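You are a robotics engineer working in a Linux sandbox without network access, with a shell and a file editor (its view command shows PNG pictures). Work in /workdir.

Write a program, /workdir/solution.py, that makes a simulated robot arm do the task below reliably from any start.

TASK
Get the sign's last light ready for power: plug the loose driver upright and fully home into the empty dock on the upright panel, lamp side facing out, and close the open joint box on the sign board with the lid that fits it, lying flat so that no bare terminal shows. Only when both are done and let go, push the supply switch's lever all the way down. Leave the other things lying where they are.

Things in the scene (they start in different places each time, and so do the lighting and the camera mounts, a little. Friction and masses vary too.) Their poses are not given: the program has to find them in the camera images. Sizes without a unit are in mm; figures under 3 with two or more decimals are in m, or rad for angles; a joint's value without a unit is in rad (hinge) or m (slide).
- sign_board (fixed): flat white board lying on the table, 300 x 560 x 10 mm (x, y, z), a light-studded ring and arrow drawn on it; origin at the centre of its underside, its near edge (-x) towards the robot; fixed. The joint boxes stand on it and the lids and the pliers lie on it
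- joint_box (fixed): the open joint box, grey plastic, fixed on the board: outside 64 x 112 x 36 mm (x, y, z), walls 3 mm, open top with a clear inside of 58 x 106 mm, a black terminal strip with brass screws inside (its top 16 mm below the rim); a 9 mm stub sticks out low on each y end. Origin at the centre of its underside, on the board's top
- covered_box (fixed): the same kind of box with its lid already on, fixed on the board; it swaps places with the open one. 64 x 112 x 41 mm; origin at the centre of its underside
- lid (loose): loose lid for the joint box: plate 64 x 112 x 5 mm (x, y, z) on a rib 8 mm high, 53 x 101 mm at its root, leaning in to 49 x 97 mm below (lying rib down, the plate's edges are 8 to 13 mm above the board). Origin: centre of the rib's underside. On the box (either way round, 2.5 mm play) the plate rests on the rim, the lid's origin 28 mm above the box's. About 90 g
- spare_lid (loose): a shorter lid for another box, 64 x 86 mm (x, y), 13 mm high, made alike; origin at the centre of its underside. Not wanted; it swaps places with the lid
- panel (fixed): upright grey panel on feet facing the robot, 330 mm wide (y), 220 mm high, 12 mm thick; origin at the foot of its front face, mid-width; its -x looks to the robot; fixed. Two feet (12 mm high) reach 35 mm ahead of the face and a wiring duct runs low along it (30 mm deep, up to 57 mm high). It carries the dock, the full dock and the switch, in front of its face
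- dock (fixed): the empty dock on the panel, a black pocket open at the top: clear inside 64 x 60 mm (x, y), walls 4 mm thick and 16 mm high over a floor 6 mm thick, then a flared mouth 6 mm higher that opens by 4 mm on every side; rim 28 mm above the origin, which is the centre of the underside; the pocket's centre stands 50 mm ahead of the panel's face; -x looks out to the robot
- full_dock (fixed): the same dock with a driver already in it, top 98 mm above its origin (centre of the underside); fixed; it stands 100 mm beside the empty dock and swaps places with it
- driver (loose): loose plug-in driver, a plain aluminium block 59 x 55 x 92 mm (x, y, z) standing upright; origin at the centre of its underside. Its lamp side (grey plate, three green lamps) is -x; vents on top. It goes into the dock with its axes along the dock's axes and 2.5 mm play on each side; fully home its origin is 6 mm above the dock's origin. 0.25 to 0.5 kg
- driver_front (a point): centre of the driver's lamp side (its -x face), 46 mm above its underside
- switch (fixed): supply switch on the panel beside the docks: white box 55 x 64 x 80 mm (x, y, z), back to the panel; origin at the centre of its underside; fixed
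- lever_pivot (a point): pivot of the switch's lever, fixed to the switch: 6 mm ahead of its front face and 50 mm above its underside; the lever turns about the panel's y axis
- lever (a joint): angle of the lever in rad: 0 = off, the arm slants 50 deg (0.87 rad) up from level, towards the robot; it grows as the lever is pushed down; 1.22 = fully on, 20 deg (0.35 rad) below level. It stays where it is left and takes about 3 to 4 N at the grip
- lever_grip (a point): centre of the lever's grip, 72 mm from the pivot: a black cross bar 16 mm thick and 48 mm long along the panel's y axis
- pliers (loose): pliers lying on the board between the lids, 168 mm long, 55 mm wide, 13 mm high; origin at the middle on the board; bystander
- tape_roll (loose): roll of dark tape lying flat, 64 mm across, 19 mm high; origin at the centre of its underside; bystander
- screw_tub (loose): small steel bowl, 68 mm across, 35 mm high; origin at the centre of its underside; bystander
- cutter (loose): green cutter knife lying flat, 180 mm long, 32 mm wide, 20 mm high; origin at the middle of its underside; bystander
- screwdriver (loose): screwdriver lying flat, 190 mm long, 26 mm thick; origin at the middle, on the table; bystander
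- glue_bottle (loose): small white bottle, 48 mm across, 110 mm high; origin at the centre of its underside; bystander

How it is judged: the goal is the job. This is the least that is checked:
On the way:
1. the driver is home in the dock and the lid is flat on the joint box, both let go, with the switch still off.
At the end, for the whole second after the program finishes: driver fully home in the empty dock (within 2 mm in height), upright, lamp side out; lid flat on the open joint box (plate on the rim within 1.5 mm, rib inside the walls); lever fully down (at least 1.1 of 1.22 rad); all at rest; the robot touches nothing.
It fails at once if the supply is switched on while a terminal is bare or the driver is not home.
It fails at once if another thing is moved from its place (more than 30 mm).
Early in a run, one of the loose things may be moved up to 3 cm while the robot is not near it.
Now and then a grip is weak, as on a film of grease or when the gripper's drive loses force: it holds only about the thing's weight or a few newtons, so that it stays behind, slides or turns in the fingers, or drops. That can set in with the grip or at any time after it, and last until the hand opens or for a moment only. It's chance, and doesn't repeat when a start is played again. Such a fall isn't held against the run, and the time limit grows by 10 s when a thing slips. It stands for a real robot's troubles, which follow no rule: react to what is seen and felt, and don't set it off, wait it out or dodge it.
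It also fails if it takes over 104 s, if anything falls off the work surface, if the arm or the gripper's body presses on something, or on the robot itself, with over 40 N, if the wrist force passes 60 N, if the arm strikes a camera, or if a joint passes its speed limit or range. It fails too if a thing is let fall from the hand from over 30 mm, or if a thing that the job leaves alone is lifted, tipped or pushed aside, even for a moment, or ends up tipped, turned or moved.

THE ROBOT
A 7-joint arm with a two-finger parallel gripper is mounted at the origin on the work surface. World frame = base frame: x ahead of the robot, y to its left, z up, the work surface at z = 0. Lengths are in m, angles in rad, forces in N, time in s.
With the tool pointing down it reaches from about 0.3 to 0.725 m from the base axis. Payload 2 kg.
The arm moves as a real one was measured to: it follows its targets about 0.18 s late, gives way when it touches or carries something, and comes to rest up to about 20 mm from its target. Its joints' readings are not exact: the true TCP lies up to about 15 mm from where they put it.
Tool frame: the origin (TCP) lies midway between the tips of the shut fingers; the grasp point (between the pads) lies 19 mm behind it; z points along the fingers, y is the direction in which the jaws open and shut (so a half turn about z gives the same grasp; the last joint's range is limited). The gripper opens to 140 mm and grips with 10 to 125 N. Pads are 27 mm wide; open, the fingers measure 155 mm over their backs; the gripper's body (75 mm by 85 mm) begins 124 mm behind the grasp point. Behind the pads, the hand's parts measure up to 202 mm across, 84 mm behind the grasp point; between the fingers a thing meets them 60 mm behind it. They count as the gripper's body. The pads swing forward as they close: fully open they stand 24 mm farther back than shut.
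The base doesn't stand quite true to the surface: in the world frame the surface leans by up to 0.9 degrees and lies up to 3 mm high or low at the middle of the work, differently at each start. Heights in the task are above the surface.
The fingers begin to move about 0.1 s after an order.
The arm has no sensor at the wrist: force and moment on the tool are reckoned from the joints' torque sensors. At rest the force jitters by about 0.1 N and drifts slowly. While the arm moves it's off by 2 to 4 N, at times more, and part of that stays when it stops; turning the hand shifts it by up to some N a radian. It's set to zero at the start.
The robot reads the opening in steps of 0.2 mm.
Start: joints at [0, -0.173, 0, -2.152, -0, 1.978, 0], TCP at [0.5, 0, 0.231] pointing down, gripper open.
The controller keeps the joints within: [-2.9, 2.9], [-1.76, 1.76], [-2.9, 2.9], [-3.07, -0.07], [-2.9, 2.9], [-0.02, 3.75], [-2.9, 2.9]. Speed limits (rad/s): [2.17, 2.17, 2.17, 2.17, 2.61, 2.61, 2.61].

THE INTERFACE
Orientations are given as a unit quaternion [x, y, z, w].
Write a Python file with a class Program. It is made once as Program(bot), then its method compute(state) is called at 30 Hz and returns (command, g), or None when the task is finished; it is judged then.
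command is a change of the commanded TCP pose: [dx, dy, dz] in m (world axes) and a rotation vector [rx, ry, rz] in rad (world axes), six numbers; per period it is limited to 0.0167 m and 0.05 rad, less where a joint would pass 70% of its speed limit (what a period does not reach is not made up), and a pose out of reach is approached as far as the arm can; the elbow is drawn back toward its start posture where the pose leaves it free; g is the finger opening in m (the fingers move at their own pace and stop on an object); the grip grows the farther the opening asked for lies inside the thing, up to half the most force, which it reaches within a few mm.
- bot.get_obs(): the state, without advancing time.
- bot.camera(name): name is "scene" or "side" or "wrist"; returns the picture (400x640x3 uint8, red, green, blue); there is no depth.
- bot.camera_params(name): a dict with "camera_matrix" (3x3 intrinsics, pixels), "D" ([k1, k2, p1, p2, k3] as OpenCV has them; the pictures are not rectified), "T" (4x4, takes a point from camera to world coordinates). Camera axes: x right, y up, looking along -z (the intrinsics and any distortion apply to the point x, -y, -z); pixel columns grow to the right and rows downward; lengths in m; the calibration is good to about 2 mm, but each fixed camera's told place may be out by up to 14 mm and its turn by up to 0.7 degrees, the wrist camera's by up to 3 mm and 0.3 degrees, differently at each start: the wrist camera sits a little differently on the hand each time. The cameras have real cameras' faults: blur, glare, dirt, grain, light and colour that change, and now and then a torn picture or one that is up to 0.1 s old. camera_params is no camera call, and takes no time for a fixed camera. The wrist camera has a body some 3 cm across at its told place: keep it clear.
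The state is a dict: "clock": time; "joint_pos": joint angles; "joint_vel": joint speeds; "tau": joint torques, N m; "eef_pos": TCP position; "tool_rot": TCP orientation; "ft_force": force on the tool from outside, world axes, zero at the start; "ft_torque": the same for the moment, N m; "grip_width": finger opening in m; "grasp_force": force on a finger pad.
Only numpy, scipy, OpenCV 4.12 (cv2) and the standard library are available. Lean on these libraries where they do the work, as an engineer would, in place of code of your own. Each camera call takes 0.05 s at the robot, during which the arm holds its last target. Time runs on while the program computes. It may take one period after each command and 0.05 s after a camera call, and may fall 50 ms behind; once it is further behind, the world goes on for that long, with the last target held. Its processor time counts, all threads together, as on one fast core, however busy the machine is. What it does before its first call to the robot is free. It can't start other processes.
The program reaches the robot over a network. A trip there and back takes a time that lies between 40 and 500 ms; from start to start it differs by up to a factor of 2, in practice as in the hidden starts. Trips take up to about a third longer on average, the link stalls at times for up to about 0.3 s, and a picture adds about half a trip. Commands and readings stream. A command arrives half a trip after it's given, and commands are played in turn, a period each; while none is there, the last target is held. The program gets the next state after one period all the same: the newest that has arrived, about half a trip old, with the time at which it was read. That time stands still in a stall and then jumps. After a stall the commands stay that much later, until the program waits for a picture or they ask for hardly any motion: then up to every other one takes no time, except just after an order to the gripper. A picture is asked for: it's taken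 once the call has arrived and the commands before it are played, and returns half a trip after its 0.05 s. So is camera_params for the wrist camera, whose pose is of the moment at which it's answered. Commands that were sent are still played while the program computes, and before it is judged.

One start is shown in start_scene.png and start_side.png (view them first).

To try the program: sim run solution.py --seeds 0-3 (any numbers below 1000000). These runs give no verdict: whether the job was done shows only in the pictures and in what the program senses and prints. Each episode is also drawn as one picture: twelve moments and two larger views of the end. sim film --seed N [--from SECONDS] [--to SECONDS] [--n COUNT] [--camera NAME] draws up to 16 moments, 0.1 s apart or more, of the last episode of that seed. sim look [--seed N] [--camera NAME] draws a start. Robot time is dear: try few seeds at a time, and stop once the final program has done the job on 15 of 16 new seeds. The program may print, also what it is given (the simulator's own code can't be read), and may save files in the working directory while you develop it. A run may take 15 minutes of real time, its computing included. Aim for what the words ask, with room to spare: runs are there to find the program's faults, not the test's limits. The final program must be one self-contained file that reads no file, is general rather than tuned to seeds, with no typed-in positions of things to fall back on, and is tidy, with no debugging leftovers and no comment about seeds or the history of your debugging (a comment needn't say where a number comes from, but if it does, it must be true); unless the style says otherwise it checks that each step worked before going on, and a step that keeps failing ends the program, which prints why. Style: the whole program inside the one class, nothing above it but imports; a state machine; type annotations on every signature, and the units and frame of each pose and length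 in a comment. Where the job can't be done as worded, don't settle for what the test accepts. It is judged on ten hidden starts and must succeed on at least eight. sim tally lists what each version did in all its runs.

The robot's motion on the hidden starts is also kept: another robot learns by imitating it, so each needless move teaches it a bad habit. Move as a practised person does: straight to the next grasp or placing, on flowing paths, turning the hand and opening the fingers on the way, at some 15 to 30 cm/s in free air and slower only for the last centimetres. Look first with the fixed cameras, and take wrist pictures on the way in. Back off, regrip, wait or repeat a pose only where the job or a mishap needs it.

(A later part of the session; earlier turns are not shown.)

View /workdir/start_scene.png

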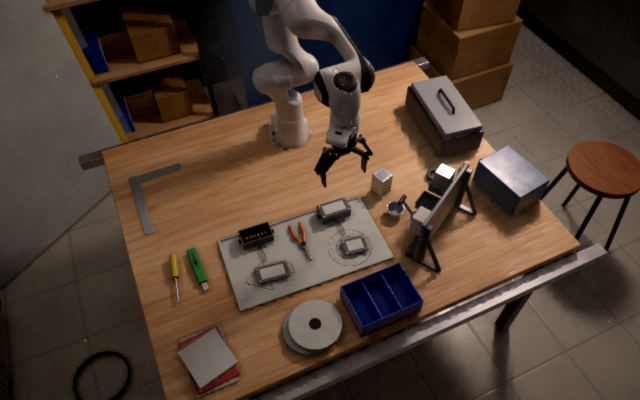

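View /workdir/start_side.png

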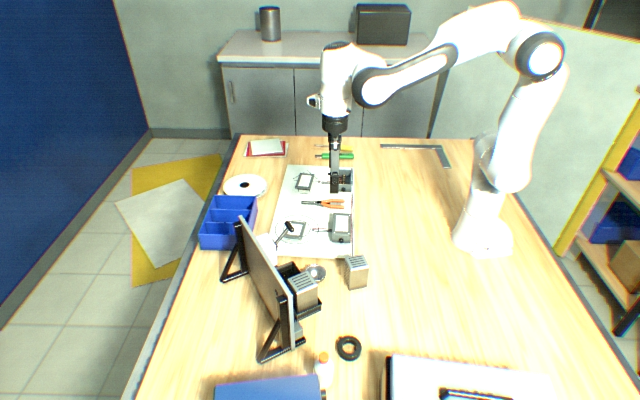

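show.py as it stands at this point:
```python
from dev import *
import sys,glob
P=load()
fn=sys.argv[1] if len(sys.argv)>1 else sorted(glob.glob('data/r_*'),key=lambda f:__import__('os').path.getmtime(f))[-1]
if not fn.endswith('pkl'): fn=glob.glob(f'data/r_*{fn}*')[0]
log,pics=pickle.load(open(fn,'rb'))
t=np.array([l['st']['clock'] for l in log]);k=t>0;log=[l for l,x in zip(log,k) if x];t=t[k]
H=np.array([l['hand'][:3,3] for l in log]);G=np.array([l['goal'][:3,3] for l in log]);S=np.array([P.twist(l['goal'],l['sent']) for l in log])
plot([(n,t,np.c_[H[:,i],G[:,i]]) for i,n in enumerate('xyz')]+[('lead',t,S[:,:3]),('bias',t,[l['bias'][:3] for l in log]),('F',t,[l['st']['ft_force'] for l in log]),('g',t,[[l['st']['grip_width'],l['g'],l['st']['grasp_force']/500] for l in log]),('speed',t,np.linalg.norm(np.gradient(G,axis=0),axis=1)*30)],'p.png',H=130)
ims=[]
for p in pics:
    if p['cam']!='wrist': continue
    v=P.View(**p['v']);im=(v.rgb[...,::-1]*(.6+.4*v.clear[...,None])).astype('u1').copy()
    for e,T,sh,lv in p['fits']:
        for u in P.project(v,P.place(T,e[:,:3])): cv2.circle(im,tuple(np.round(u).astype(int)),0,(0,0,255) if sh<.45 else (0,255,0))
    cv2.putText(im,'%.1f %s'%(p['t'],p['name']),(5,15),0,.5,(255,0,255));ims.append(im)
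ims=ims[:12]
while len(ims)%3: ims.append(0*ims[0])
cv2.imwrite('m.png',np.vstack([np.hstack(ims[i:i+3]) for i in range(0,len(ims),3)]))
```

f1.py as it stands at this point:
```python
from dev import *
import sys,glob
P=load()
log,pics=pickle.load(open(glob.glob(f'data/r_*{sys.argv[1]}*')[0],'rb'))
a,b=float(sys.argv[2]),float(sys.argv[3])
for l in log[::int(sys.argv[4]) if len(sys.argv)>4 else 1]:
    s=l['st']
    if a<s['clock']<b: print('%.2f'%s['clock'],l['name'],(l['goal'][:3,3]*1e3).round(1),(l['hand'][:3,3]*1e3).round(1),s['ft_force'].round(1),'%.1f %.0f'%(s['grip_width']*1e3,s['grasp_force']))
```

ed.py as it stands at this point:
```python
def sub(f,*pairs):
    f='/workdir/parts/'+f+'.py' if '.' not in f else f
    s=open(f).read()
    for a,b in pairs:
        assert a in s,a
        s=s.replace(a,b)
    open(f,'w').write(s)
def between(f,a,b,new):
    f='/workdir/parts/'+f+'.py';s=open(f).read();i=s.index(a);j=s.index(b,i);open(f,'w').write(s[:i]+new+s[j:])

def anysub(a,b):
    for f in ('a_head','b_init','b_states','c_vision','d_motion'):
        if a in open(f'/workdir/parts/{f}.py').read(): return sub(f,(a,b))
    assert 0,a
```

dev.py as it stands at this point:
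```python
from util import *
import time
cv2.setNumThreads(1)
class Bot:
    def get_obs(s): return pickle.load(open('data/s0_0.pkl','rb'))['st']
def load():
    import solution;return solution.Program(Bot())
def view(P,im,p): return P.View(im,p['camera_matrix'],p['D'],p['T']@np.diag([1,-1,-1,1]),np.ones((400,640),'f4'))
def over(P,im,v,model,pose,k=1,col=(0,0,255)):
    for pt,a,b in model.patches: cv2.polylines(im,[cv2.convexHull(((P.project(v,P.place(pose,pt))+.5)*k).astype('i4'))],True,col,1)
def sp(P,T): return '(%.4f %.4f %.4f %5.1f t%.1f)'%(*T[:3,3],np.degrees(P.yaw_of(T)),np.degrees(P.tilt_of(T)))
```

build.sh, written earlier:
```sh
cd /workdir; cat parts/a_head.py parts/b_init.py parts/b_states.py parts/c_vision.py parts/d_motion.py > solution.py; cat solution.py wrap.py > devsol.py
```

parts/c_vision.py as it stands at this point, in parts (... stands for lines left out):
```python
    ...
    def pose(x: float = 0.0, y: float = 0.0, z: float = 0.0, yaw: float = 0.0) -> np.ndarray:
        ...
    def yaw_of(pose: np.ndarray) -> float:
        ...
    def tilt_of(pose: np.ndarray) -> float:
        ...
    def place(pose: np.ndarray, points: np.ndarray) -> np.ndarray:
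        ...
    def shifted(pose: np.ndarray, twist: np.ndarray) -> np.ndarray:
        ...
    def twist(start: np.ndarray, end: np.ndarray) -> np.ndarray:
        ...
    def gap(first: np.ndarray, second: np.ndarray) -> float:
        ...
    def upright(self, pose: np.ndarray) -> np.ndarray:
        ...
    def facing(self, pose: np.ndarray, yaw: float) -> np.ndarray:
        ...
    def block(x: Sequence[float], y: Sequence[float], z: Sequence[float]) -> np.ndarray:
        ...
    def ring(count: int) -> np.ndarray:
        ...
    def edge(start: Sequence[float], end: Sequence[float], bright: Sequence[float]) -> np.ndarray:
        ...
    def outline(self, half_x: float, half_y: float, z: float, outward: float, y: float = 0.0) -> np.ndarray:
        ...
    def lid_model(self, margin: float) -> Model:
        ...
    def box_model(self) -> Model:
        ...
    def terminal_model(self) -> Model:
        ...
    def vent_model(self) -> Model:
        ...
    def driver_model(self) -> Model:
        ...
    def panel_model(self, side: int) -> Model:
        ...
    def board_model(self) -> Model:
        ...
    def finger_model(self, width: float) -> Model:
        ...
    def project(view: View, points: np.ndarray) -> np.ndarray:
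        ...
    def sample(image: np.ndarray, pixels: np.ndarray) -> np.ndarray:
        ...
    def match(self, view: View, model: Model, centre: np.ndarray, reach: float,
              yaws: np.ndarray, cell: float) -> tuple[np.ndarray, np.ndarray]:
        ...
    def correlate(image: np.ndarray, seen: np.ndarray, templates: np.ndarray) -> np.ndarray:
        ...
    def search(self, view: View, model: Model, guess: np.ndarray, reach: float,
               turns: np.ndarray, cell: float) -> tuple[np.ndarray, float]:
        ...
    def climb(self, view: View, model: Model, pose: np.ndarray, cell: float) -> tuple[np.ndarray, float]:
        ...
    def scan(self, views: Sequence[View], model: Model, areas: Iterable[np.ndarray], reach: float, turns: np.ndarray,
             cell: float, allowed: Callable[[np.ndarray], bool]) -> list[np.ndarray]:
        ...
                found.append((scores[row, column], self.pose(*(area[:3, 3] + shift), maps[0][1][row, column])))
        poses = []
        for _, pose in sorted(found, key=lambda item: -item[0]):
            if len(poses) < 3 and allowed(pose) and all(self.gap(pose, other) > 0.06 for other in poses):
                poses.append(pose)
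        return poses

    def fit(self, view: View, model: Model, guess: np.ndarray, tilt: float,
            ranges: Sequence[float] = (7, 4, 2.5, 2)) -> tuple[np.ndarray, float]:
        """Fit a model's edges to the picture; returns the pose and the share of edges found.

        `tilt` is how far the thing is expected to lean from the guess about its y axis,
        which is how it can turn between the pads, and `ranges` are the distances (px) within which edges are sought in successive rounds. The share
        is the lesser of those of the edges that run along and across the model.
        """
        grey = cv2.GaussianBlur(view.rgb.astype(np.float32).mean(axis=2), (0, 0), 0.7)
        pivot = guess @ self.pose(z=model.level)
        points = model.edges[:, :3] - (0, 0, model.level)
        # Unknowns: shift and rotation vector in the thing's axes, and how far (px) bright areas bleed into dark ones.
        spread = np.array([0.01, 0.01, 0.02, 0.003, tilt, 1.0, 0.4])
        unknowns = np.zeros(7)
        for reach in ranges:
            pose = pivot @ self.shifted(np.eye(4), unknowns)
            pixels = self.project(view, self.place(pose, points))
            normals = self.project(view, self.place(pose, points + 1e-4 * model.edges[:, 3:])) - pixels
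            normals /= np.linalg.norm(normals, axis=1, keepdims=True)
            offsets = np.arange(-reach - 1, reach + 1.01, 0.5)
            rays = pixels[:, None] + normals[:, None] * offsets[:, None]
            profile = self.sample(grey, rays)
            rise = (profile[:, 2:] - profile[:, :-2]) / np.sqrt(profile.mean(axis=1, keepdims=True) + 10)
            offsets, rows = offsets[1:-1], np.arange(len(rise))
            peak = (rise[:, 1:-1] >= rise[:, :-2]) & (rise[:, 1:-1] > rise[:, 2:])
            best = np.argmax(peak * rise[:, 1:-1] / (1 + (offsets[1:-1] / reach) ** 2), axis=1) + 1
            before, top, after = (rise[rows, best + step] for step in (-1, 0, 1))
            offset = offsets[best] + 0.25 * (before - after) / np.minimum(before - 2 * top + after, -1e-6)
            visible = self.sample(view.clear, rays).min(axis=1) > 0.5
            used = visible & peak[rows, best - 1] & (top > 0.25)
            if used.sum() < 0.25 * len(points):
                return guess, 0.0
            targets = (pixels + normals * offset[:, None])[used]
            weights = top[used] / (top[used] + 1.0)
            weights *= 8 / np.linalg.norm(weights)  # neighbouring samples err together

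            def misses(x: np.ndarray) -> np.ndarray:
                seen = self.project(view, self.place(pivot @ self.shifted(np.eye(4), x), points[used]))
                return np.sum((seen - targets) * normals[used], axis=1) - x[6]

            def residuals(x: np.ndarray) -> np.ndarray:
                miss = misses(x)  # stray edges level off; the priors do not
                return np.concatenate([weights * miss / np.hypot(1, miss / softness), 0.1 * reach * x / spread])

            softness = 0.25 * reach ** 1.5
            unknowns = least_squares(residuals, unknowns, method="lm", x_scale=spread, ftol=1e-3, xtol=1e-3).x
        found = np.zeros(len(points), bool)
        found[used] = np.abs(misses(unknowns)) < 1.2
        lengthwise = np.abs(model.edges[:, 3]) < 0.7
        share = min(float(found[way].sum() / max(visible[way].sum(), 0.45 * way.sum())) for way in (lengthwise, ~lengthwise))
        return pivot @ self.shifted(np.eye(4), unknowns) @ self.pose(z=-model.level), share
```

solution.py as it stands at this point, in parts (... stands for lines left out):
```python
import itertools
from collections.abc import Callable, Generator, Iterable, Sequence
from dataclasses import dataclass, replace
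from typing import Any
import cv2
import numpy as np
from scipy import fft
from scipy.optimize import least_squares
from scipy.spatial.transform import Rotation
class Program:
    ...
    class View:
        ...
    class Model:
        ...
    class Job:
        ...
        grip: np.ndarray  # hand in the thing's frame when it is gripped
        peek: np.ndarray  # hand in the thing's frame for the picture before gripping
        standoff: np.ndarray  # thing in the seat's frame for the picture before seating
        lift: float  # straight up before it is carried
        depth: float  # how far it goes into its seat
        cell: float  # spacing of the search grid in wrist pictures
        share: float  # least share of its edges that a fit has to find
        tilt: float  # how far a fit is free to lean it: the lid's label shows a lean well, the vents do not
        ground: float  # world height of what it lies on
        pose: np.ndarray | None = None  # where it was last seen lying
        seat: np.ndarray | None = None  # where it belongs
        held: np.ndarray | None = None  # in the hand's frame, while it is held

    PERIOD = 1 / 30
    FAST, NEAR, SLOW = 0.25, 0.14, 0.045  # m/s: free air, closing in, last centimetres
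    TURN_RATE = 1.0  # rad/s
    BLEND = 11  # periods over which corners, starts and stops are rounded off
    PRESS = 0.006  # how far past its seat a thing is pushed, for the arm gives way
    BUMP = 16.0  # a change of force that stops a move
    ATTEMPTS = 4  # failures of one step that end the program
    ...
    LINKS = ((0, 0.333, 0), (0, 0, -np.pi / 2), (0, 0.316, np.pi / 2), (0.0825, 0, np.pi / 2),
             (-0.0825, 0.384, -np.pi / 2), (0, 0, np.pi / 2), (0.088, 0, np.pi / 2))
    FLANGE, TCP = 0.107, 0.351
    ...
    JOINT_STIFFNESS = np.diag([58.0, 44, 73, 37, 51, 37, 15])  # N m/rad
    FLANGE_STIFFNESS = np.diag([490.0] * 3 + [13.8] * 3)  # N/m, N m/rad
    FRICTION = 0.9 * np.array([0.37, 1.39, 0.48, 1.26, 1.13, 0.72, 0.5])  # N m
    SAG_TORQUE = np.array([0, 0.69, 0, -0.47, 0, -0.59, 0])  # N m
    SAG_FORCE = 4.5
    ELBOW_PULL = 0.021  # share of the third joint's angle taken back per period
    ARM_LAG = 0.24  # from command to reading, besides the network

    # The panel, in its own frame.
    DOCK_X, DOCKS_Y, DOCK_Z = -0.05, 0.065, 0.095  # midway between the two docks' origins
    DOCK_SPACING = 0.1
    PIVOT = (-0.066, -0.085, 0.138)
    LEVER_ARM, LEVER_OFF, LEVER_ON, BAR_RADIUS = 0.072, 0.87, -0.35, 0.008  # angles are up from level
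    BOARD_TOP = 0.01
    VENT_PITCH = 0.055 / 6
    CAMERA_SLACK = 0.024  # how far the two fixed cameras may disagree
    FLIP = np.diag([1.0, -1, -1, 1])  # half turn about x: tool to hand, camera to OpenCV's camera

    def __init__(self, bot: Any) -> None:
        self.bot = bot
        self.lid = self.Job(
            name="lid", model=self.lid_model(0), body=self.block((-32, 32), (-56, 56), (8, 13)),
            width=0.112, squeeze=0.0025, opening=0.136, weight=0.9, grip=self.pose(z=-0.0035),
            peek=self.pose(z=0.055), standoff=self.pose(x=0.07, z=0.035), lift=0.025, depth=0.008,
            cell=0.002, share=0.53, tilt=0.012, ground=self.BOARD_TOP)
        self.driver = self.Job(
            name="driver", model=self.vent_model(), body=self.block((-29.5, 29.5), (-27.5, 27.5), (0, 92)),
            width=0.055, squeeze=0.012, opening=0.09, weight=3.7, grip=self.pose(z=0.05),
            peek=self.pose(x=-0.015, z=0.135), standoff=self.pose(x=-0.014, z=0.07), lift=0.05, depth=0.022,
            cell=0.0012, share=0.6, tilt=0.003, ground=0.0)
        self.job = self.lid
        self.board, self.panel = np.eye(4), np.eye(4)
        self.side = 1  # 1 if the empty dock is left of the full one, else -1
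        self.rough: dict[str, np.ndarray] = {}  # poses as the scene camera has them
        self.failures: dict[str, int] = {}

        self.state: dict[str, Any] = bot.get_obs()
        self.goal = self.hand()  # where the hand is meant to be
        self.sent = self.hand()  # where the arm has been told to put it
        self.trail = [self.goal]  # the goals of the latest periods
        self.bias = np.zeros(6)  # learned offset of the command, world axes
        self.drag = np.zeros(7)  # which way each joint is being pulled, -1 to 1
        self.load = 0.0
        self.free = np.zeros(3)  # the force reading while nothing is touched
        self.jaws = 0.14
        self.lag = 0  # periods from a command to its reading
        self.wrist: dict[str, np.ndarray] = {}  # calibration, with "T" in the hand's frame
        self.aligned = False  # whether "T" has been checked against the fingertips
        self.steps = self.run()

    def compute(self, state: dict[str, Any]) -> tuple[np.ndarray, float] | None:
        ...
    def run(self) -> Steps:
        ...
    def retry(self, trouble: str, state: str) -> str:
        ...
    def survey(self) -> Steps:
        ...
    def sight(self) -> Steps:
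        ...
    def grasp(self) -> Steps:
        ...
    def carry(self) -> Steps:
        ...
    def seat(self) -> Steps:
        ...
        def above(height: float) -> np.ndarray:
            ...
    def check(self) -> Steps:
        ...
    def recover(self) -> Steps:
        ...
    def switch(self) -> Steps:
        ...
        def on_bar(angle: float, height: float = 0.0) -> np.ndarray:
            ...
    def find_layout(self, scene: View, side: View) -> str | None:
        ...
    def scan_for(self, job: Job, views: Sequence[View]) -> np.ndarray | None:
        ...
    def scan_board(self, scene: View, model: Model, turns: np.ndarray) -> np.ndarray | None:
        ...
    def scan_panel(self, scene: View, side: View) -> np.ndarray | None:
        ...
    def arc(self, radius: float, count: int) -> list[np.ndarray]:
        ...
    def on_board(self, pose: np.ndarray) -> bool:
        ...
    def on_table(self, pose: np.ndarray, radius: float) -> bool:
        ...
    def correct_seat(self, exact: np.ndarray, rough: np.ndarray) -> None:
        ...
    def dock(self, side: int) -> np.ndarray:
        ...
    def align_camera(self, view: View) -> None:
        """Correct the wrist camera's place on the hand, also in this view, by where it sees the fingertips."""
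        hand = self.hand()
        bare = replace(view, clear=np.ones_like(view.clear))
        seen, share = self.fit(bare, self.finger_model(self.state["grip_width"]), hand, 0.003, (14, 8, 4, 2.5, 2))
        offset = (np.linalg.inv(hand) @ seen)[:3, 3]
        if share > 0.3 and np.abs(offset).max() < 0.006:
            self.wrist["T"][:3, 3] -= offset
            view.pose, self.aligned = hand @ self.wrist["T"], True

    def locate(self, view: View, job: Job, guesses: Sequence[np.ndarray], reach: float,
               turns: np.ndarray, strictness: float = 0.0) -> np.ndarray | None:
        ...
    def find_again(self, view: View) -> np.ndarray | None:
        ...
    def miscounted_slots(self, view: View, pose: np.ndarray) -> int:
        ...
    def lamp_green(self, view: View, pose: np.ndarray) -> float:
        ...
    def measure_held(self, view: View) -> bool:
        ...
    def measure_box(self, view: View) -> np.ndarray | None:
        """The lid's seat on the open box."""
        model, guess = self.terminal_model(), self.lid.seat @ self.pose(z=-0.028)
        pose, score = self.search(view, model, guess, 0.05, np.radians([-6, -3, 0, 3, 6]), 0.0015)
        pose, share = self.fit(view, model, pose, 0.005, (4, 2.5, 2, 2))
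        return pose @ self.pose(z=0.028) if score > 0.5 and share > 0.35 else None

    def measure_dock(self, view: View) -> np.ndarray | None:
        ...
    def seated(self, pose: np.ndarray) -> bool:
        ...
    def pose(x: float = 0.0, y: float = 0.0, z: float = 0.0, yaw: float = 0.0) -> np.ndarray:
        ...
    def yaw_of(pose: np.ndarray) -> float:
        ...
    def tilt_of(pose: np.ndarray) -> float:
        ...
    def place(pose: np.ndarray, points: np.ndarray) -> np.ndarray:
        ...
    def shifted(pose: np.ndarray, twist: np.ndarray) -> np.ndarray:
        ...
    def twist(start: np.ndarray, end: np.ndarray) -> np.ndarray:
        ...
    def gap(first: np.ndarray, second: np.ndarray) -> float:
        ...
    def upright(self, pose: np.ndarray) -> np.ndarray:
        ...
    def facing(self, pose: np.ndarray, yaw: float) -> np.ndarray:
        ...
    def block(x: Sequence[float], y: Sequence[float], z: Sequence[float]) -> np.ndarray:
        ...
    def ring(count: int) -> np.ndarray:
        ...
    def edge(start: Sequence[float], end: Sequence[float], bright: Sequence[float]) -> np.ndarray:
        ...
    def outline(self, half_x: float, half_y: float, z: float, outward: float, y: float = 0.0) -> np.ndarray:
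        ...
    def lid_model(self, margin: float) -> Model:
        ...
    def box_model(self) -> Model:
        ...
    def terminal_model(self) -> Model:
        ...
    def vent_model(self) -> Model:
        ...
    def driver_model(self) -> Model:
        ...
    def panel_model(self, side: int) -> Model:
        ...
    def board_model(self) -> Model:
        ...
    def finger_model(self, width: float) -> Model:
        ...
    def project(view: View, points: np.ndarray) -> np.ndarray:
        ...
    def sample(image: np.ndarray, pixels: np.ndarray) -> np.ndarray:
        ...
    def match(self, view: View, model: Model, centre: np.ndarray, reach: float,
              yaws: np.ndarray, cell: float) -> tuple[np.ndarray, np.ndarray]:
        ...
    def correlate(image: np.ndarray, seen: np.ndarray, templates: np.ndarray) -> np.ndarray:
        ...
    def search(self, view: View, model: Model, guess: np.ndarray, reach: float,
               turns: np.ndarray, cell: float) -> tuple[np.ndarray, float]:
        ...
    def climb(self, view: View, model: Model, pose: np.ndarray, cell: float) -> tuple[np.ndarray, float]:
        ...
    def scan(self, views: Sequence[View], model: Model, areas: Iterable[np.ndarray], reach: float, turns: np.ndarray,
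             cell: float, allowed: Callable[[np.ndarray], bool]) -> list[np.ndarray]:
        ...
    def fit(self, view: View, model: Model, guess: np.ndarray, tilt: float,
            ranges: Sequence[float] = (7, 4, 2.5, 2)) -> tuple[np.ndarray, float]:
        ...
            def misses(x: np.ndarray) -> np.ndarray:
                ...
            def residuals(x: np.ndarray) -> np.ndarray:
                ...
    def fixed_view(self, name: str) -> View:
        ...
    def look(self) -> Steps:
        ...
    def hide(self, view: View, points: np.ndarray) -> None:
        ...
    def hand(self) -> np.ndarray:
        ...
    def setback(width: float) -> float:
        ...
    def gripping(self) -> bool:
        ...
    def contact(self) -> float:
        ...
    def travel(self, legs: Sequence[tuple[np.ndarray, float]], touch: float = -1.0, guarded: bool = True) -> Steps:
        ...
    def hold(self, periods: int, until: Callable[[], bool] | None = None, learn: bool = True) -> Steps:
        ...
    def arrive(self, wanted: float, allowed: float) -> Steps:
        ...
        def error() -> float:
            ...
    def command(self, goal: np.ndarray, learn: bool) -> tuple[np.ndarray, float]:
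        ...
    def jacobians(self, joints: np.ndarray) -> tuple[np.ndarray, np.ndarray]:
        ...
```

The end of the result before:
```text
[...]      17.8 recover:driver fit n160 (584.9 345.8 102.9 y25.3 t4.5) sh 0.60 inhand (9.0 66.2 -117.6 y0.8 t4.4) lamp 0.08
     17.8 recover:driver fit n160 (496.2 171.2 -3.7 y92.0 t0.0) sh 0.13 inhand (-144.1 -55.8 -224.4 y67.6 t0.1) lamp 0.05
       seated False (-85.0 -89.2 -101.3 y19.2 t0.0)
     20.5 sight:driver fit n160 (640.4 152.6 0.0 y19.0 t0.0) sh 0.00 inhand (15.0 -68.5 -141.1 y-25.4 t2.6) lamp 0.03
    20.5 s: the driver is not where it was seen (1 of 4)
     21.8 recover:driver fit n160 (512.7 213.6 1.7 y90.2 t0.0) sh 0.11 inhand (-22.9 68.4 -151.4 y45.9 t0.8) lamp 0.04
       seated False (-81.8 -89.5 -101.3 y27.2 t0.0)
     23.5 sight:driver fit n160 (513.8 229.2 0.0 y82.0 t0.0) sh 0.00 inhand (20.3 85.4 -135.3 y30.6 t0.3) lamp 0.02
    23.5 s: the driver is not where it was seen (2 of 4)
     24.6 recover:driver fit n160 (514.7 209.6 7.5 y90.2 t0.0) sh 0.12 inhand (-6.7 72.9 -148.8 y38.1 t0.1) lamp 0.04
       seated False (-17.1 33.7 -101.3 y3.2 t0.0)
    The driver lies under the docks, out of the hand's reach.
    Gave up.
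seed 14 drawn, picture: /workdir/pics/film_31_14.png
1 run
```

```bash
cd /workdir && python3 show.py 156651167; sim film --seed 14 --from 14.8 --to 16.4 --n 12 --camera side; python3 f1.py 156651167 14.5 16.5
```

View /workdir/m.png

View /workdir/pics/film_31_14.png

```text
picture: /workdir/pics/part_3_14.png
14.53 carry:driver [462.6 270.2 128.6] [429.7 273.2  65.9] [-0.7  0.1 -8.2] 53.6 64
14.57 carry:driver [468.9 269.3 133.9] [430.4 273.2  71.9] [-0.5 -0.9 -7.6] 53.6 64
14.60 carry:driver [475.2 268.3 139.3] [431.3 273.2  77.2] [-0.6  0.9 -7.1] 53.6 64
14.63 carry:driver [481.5 267.4 144.7] [432.5 273.1  82.7] [-0.8 -0.1 -5.9] 53.6 64
14.67 carry:driver [487.8 266.4 150. ] [434.1 272.9  88.5] [-0.6  0.3 -5.8] 53.6 64
14.70 carry:driver [494.2 265.5 155.4] [436.3 272.6  94.4] [-2.2  0.3 -5.3] 53.6 64
14.73 carry:driver [500.5 264.5 160.8] [439.1 272.1 100.3] [-0.4 -0.2 -7. ] 53.6 64
14.76 carry:driver [506.8 263.6 166.1] [441.7 271.6 104.8] [-2.   1.3 -8. ] 53.6 64
14.80 carry:driver [513.1 262.6 171.5] [446.8 270.8 112.1] [-3.3 -0.5 -6.2] 53.6 64
14.83 carry:driver [519.4 261.7 176.8] [451.5 269.9 118. ] [-1.1  2.5 -7. ] 53.6 64
14.86 carry:driver [525.7 260.9 182.1] [455.3 269.2 122.5] [-1.5  0.7 -6.1] 53.6 64
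14.90 carry:driver [532.1 260.3 187.2] [462.  267.8 129.9] [-1.6  1.3 -5.4] 53.6 64
14.93 carry:driver [538.6 260.2 192.1] [467.6 266.5 135.8] [-2.   1.1 -5.6] 53.6 64
14.97 carry:driver [545.2 260.7 196.5] [473.5 265.3 141.7] [ 0.5  1.5 -5.3] 53.6 64
15.00 carry:driver [551.9 261.8 200.5] [479.5 264.  147.4] [-1.5 -0.4 -4.9] 53.6 64
15.03 carry:driver [558.8 263.6 204.1] [485.7 262.8 153. ] [-2.1 -0.  -7.2] 53.6 64
15.07 carry:driver [565.8 266.1 207.3] [492.  261.6 158.4] [-1.1 -0.8 -4.9] 53.6 64
15.11 carry:driver [572.8 268.9 210.2] [500.1 260.2 165.3] [-0.9 -0.5 -2.1] 55.9 0
15.13 carry:driver [579.6 272.  212.8] [505.2 259.5 169.9] [-1.   0.6 -2.7] 56.1 0
15.17 carry:driver [585.9 274.8 215.1] [512.2 258.8 176.3] [-1.5 -0.2 -1.8] 56.1 0
15.20 carry:driver [591.3 277.4 217.1] [519.2 258.1 182.9] [-1.9  0.5 -2.1] 56.1 0
15.23 carry:driver [595.7 279.4 218.7] [526.  257.7 189.4] [-0.5  0.7 -1.5] 56.1 0
15.26 carry:driver [598.8 280.8 219.9] [531.1 257.5 194.2] [ 0.7 -0.4  0. ] 56.1 0
15.29 carry:driver [600.9 281.8 220.6] [537.7 257.5 200.3] [-0.8 -0.3 -0.4] 56.1 0
15.33 carry:driver [602.  282.3 221. ] [545.8 258.2 207.3] [ 0.8 -1.2 -0.2] 56.1 0
15.36 carry:driver [602.4 282.5 221.2] [550.6 259.  211.1] [-0.5 -0.3 -1.4] 56.1 0
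15.40 carry:driver [602.6 282.6 221.2] [558.5 261.1 216.8] [-1.1 -1.1 -0.6] 56.1 0
15.43 carry:driver [602.6 282.6 221.3] [564.7 263.3 220.7] [-1.2  0.7  0.3] 56.1 0
15.46 carry:driver [602.6 282.6 221.3] [569.2 265.2 223.2] [ 0.6 -0.1  0.1] 56.1 0
15.50 carry:driver [602.6 282.6 221.3] [576.5 268.6 226.4] [0.9 0.4 0. ] 56.1 0
15.53 carry:driver [602.6 282.6 221.3] [582.  271.1 228.2] [-0.4  0.7  0.4] 56.1 0
15.57 carry:driver [602.6 282.6 221.3] [587.  273.4 229.2] [-0.4 -0.2  0.8] 56.1 0
15.60 carry:driver [602.6 282.6 221.3] [591.3 275.4 229.5] [-0.7  0.   0.4] 56.1 0
15.63 carry:driver [602.6 282.6 221.3] [595.  277.1 229.2] [-0.2 -0.5 -0.7] 50.0 0
15.67 carry:driver [602.6 282.6 221.3] [598.  278.4 228.5] [-0.2  0.2 -0.5] 43.9 0
15.70 carry:driver [602.6 282.6 221.3] [600.3 279.5 227.5] [-0.1  0.  -0.5] 43.1 0
15.73 recover:driver [602.6 282.6 221.3] [605.2 282.3 224.2] [ 0.6 -0.7  0.1] 43.1 0
```

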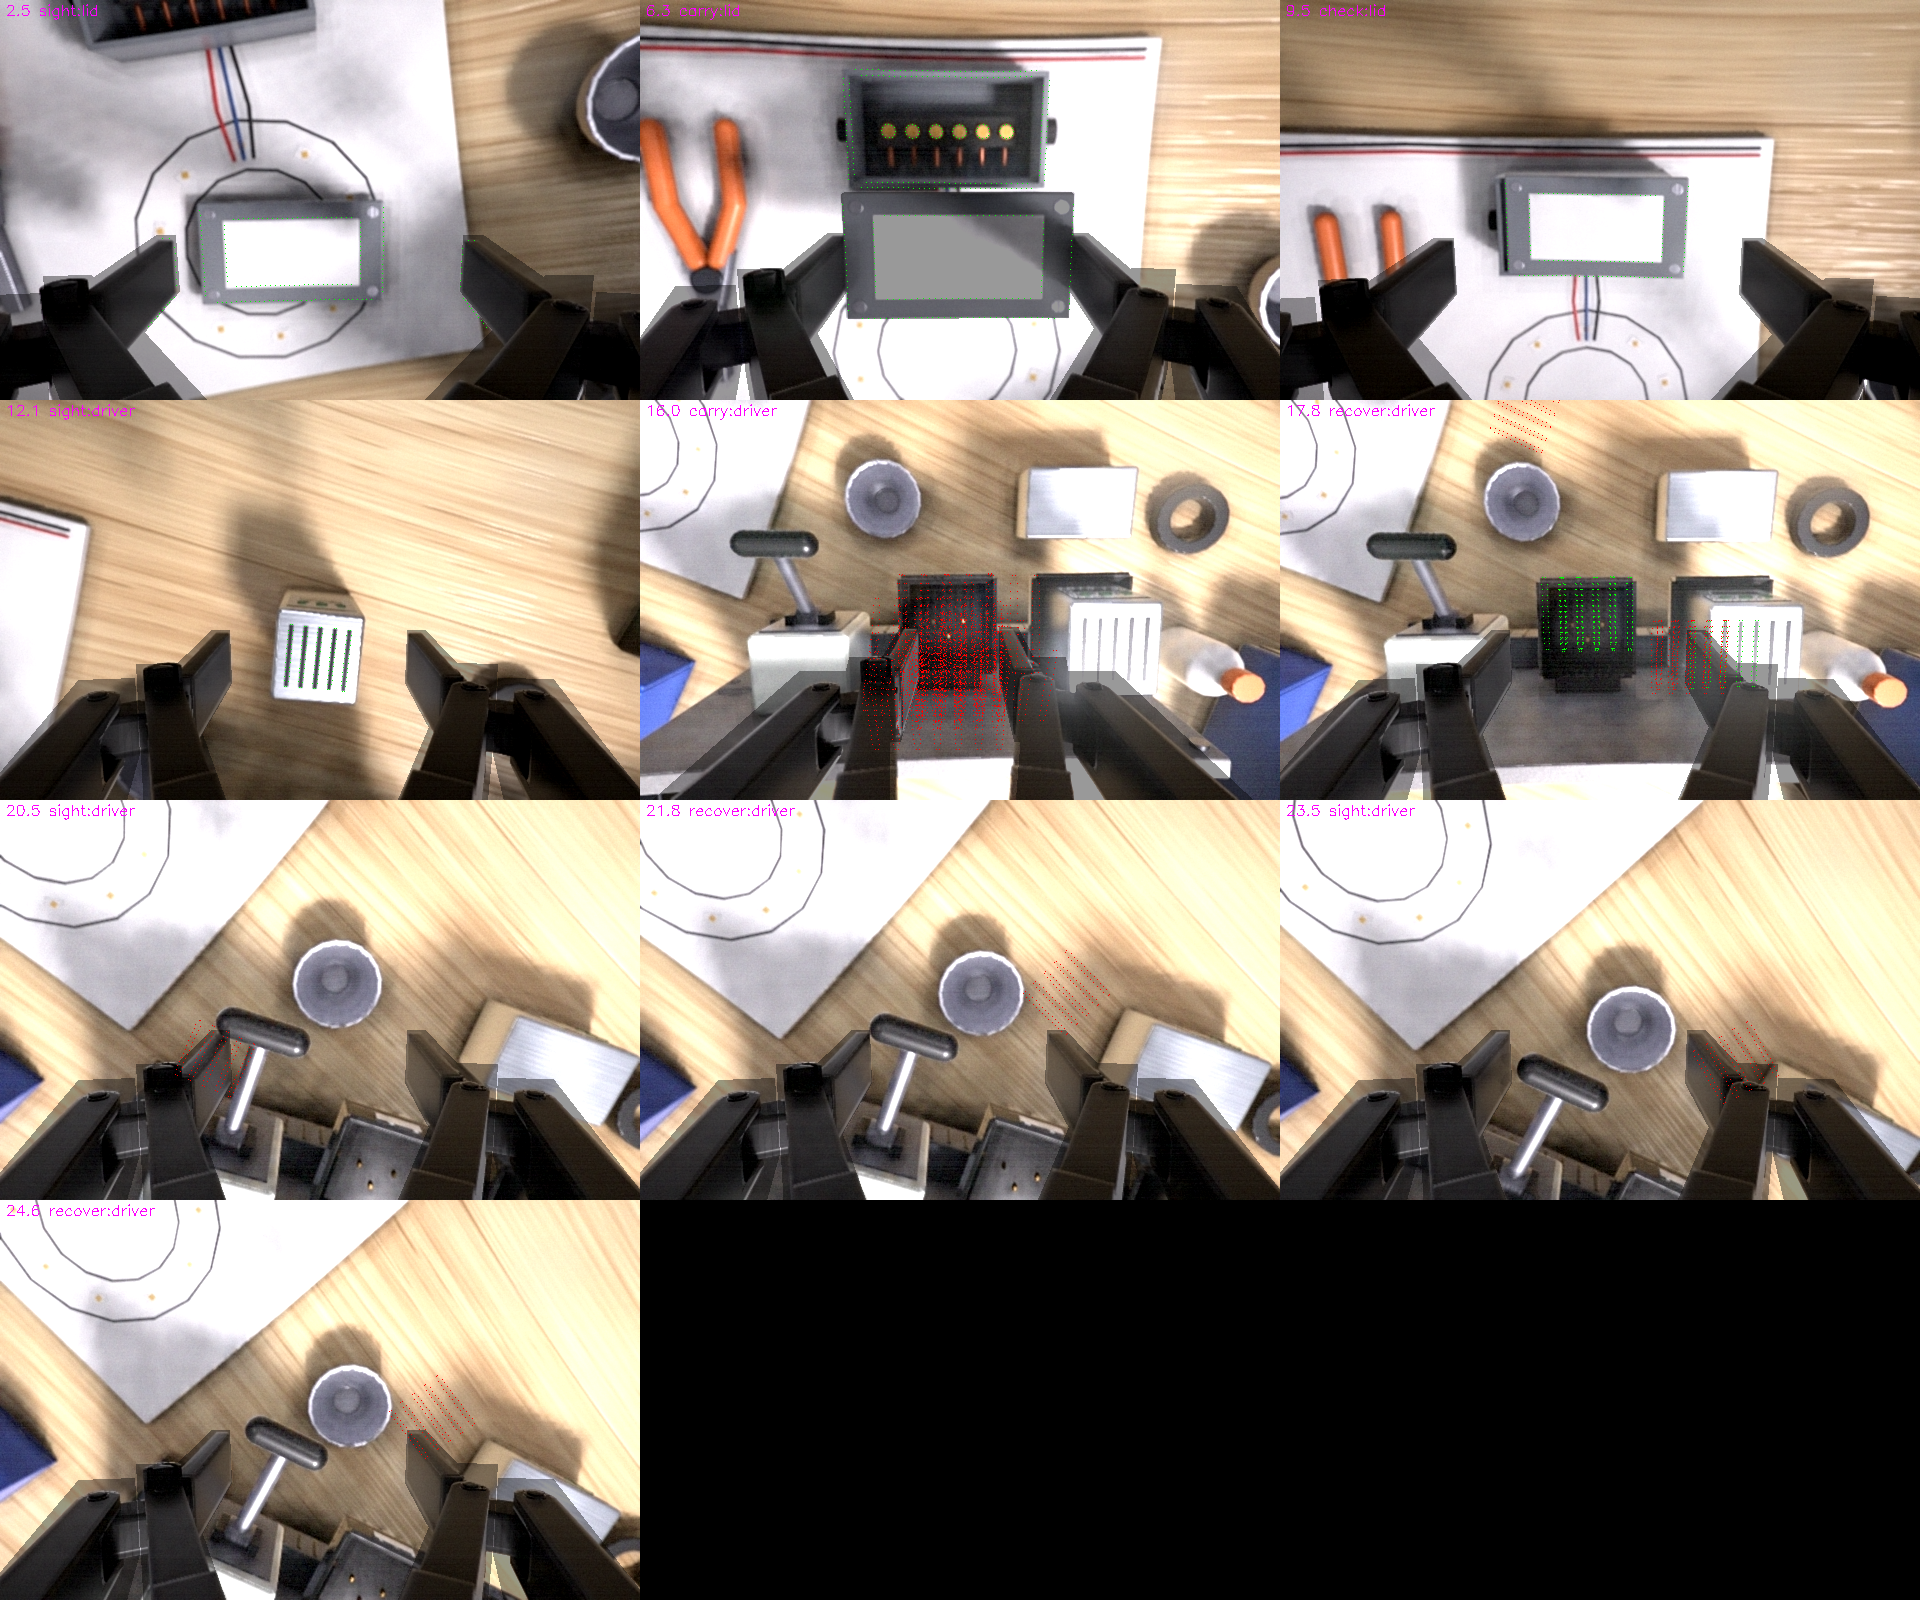

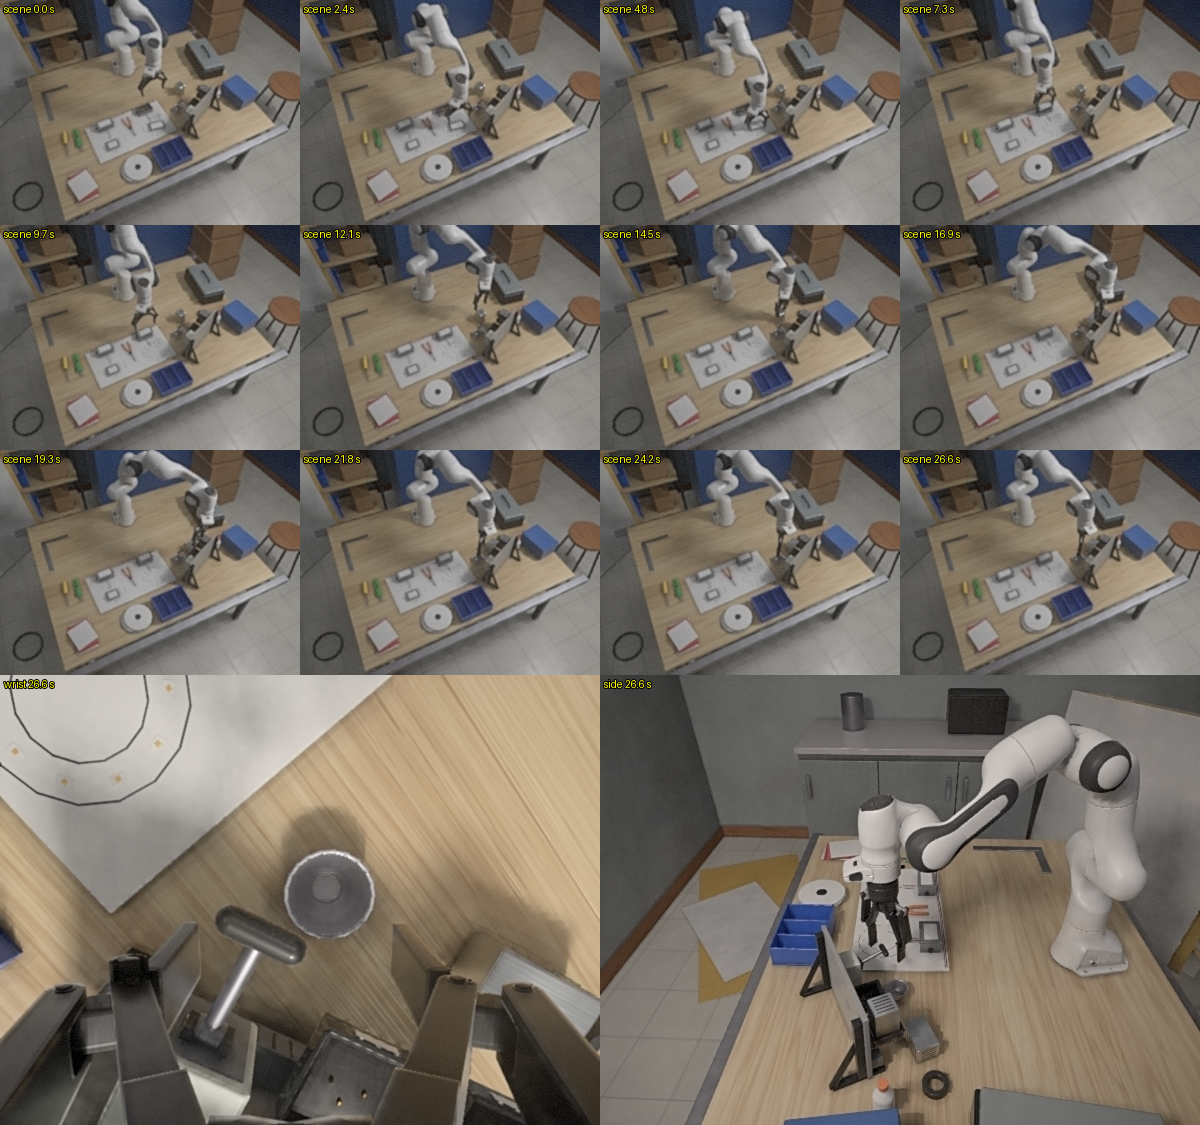

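```bash
cd /workdir && python3 - <<'E'
from ed import *
anysub("def fit(self, view: View, model: Model, guess: np.ndarray, tilt: float,","def fit(self, view: View, model: Model, guess: np.ndarray, lean: tuple[float, float],")
anysub("0.02, 0.003, tilt, 1.0, 0.4]","0.02, *lean, 1.0, 0.4]")
s=open('parts/c_vision.py').read();i=s.index("        `tilt` is how far");j=s.index('        """',i)
open('parts/c_vision.py','w').write(s[:i]+'''        `lean` is how far the thing is expected to lean from the guess about its x and y axes,
        and `ranges` are the distances (px) within which edges are sought in successive rounds.
        The share is the lesser of those of the edges that run along and across the model.
'''+s[j:])
anysub("hand, 0.003, (14,","hand, (0.003, 0.003), (14,")
anysub("pose, 0.005, (4,","pose, (0.003, 0.005), (4,")
anysub("job.tilt)","job.lean)")
anysub("tilt=0.012","lean=(0.003, 0.012)");anysub("tilt=0.003","lean=(0.003, 0.003)")
anysub("        tilt: float  # how far a fit is free to lean it: the lid's label shows a lean well, the vents do not","        lean: tuple[float, float]  # how far a fit is free to lean it about x and y; the vents hardly show a lean")
anysub("found[used] = np.abs(misses(unknowns)) < 1.2","found[used] = (np.abs(misses(unknowns)) < 1.2) & (top[used] > self.GRAIN)")
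anysub("    VENT_PITCH =","    GRAIN = 0.5\n    VENT_PITCH =")
E
sh build.sh; sed -i 's/h,.003,(14/h,(.003,.003),(14/' reg2.py
cat > c5.py <<'E'
from dev import *
import glob,os
P=load()
lab=P.outline(21.8,42,13,-1);M=P.Model(.013,'',[],lab)
for fn in sorted(glob.glob('data/r_*'),key=os.path.getmtime):
    log,pics=pickle.load(open(fn,'rb'));seat=None
    for p in pics:
        if p['cam']!='wrist': continue
        v=P.View(**p['v'])
        if p['name']=='carry:lid' and p['fits'] and len(p['fits'][-1][0])==276: seat=p['fits'][-1][1]@P.pose(z=.028)
        if p['name']=='check:lid' and seat is not None:
            T=P.pose(*p['fits'][0][1][:3,3])@P.pose(*-seat[:3,3])@seat;o=[]
            for m,l in ((M,.03),(M,.1),(P.lid.model,.03)):
                r,s=P.fit(v,m,T,(l,l),(4,2.5,2,2));e=np.linalg.inv(seat@P.pose(z=.013))@r@P.pose(z=.013);o.append('z%5.1f r%5.1f p%5.1f |'%(e[2,3]*1e3,*np.degrees(P.twist(np.eye(4),e)[3:5])))
            print(fn[-10:],*o)
print('grain')
res={}
for fn in sorted(glob.glob('data/r_*'),key=os.path.getmtime):
    log,pics=pickle.load(open(fn,'rb'))
    for p in pics:
        if p['cam']!='wrist': continue
        v=P.View(**p['v'])
        for e,T,sh,lv in p['fits']:
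            if sh<.38: continue
            k={160:'drv',276:'box',224:'lid',148:'lid',62:'fing'}.get(len(e))
            if k is None: continue
            if k=='lid': e=P.lid.model.edges
            vv=v
            if k=='fing' or (p['name'].startswith('carry') and P.gap(T,p['hand'])<.04): vv=P.View(v.rgb,v.matrix,v.distortion,v.pose,v.clear*0+1)
            if '156651167' in fn and p['t']>15: k+=' FALSE'
            row=[]
            for g in (.25,.5,.8,1.1):
                P.GRAIN=g;row.append(P.fit(vv,P.Model(lv,'',[],e),T,(.003,.003),(2.5,2))[1])
            res.setdefault(k,[]).append(row)
for k,r in res.items():
    r=np.array(r);print(k,len(r));print(np.round(np.percentile(r,[0,5,10,50,100],axis=0),2))
E
OMP_NUM_THREADS=1 python3 c5.py
```

```text
470499.pkl z -3.9 r -0.8 p  0.8 | z -4.1 r -0.8 p  1.1 | z -5.0 r -0.1 p  2.0 |
470488.pkl z -3.0 r -0.7 p  0.5 | z -3.5 r -0.7 p  1.2 | z -3.7 r -0.5 p  1.4 |
471582.pkl z -4.7 r  1.8 p  0.6 | z -4.8 r  1.9 p  0.8 | z -5.4 r  0.5 p  1.0 |
470797.pkl z -2.6 r -0.3 p  1.0 | z -3.1 r -0.7 p  1.4 | z -3.9 r -0.1 p  1.9 |
890095.pkl z -2.6 r  0.0 p  0.1 | z -2.7 r  0.0 p  0.2 | z  0.1 r -1.5 p -2.7 |
890746.pkl z -2.5 r -0.1 p -0.2 | z -2.3 r -0.3 p -0.4 | z -4.0 r  0.3 p  1.2 |
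890321.pkl z -0.5 r -0.6 p  0.1 | z -0.7 r -0.9 p  0.2 | z -0.2 r  0.1 p -0.1 |
979433.pkl z -3.0 r -1.1 p  0.7 | z -1.5 r -1.3 p -0.1 | z -2.9 r -2.3 p  1.1 |
936917.pkl z -1.1 r -0.1 p -0.1 | z -1.1 r -0.1 p -0.2 | z  0.1 r  0.3 p -0.8 |
886113.pkl z -3.2 r -0.8 p  0.8 | z -2.8 r -0.6 p  0.7 | z -3.3 r -2.0 p  0.8 |
886295.pkl z -2.6 r  0.1 p  0.2 | z -2.7 r -0.0 p  0.2 | z -2.2 r -1.3 p -0.3 |
032831.pkl z  1.5 r  0.0 p -6.2 | z  3.1 r -0.9 p -8.2 | z  1.2 r -0.2 p -5.2 |
032831.pkl z  1.6 r -1.0 p -5.9 | z  3.0 r -0.6 p -7.3 | z  1.5 r -0.7 p -5.2 |
032831.pkl z -2.1 r -0.6 p  0.8 | z -2.0 r -0.3 p  1.0 | z -1.7 r -1.0 p  0.8 |
651167.pkl z  3.1 r  3.5 p  0.2 | z  3.4 r  3.6 p -0.0 | z  1.7 r  3.0 p  1.6 |
grain
fing 19
[[0.43 0.43 0.43 0.41]
 [0.44 0.44 0.44 0.43]
 [0.46 0.46 0.46 0.46]
 [0.62 0.62 0.62 0.62]
 [0.88 0.88 0.88 0.88]]
lid 68
[[0.   0.   0.   0.  ]
 [0.3  0.23 0.21 0.19]
 [0.59 0.57 0.56 0.48]
 [0.73 0.73 0.72 0.69]
 [0.82 0.82 0.82 0.81]]
box 14
[[0.47 0.43 0.39 0.37]
 [0.5  0.48 0.41 0.39]
 [0.53 0.53 0.44 0.43]
 [0.68 0.68 0.62 0.59]
 [0.83 0.8  0.66 0.63]]
drv 54
[[0.5  0.   0.   0.  ]
 [0.82 0.82 0.8  0.53]
 [0.92 0.92 0.84 0.76]
 [1.   1.   1.   1.  ]
 [1.   1.   1.   1.  ]]
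drv FALSE 11
[[0.29 0.05 0.   0.  ]
 [0.3  0.09 0.02 0.  ]
 [0.3  0.13 0.03 0.  ]
 [0.43 0.29 0.14 0.1 ]
 [0.6  0.6  0.6  0.6 ]]
```

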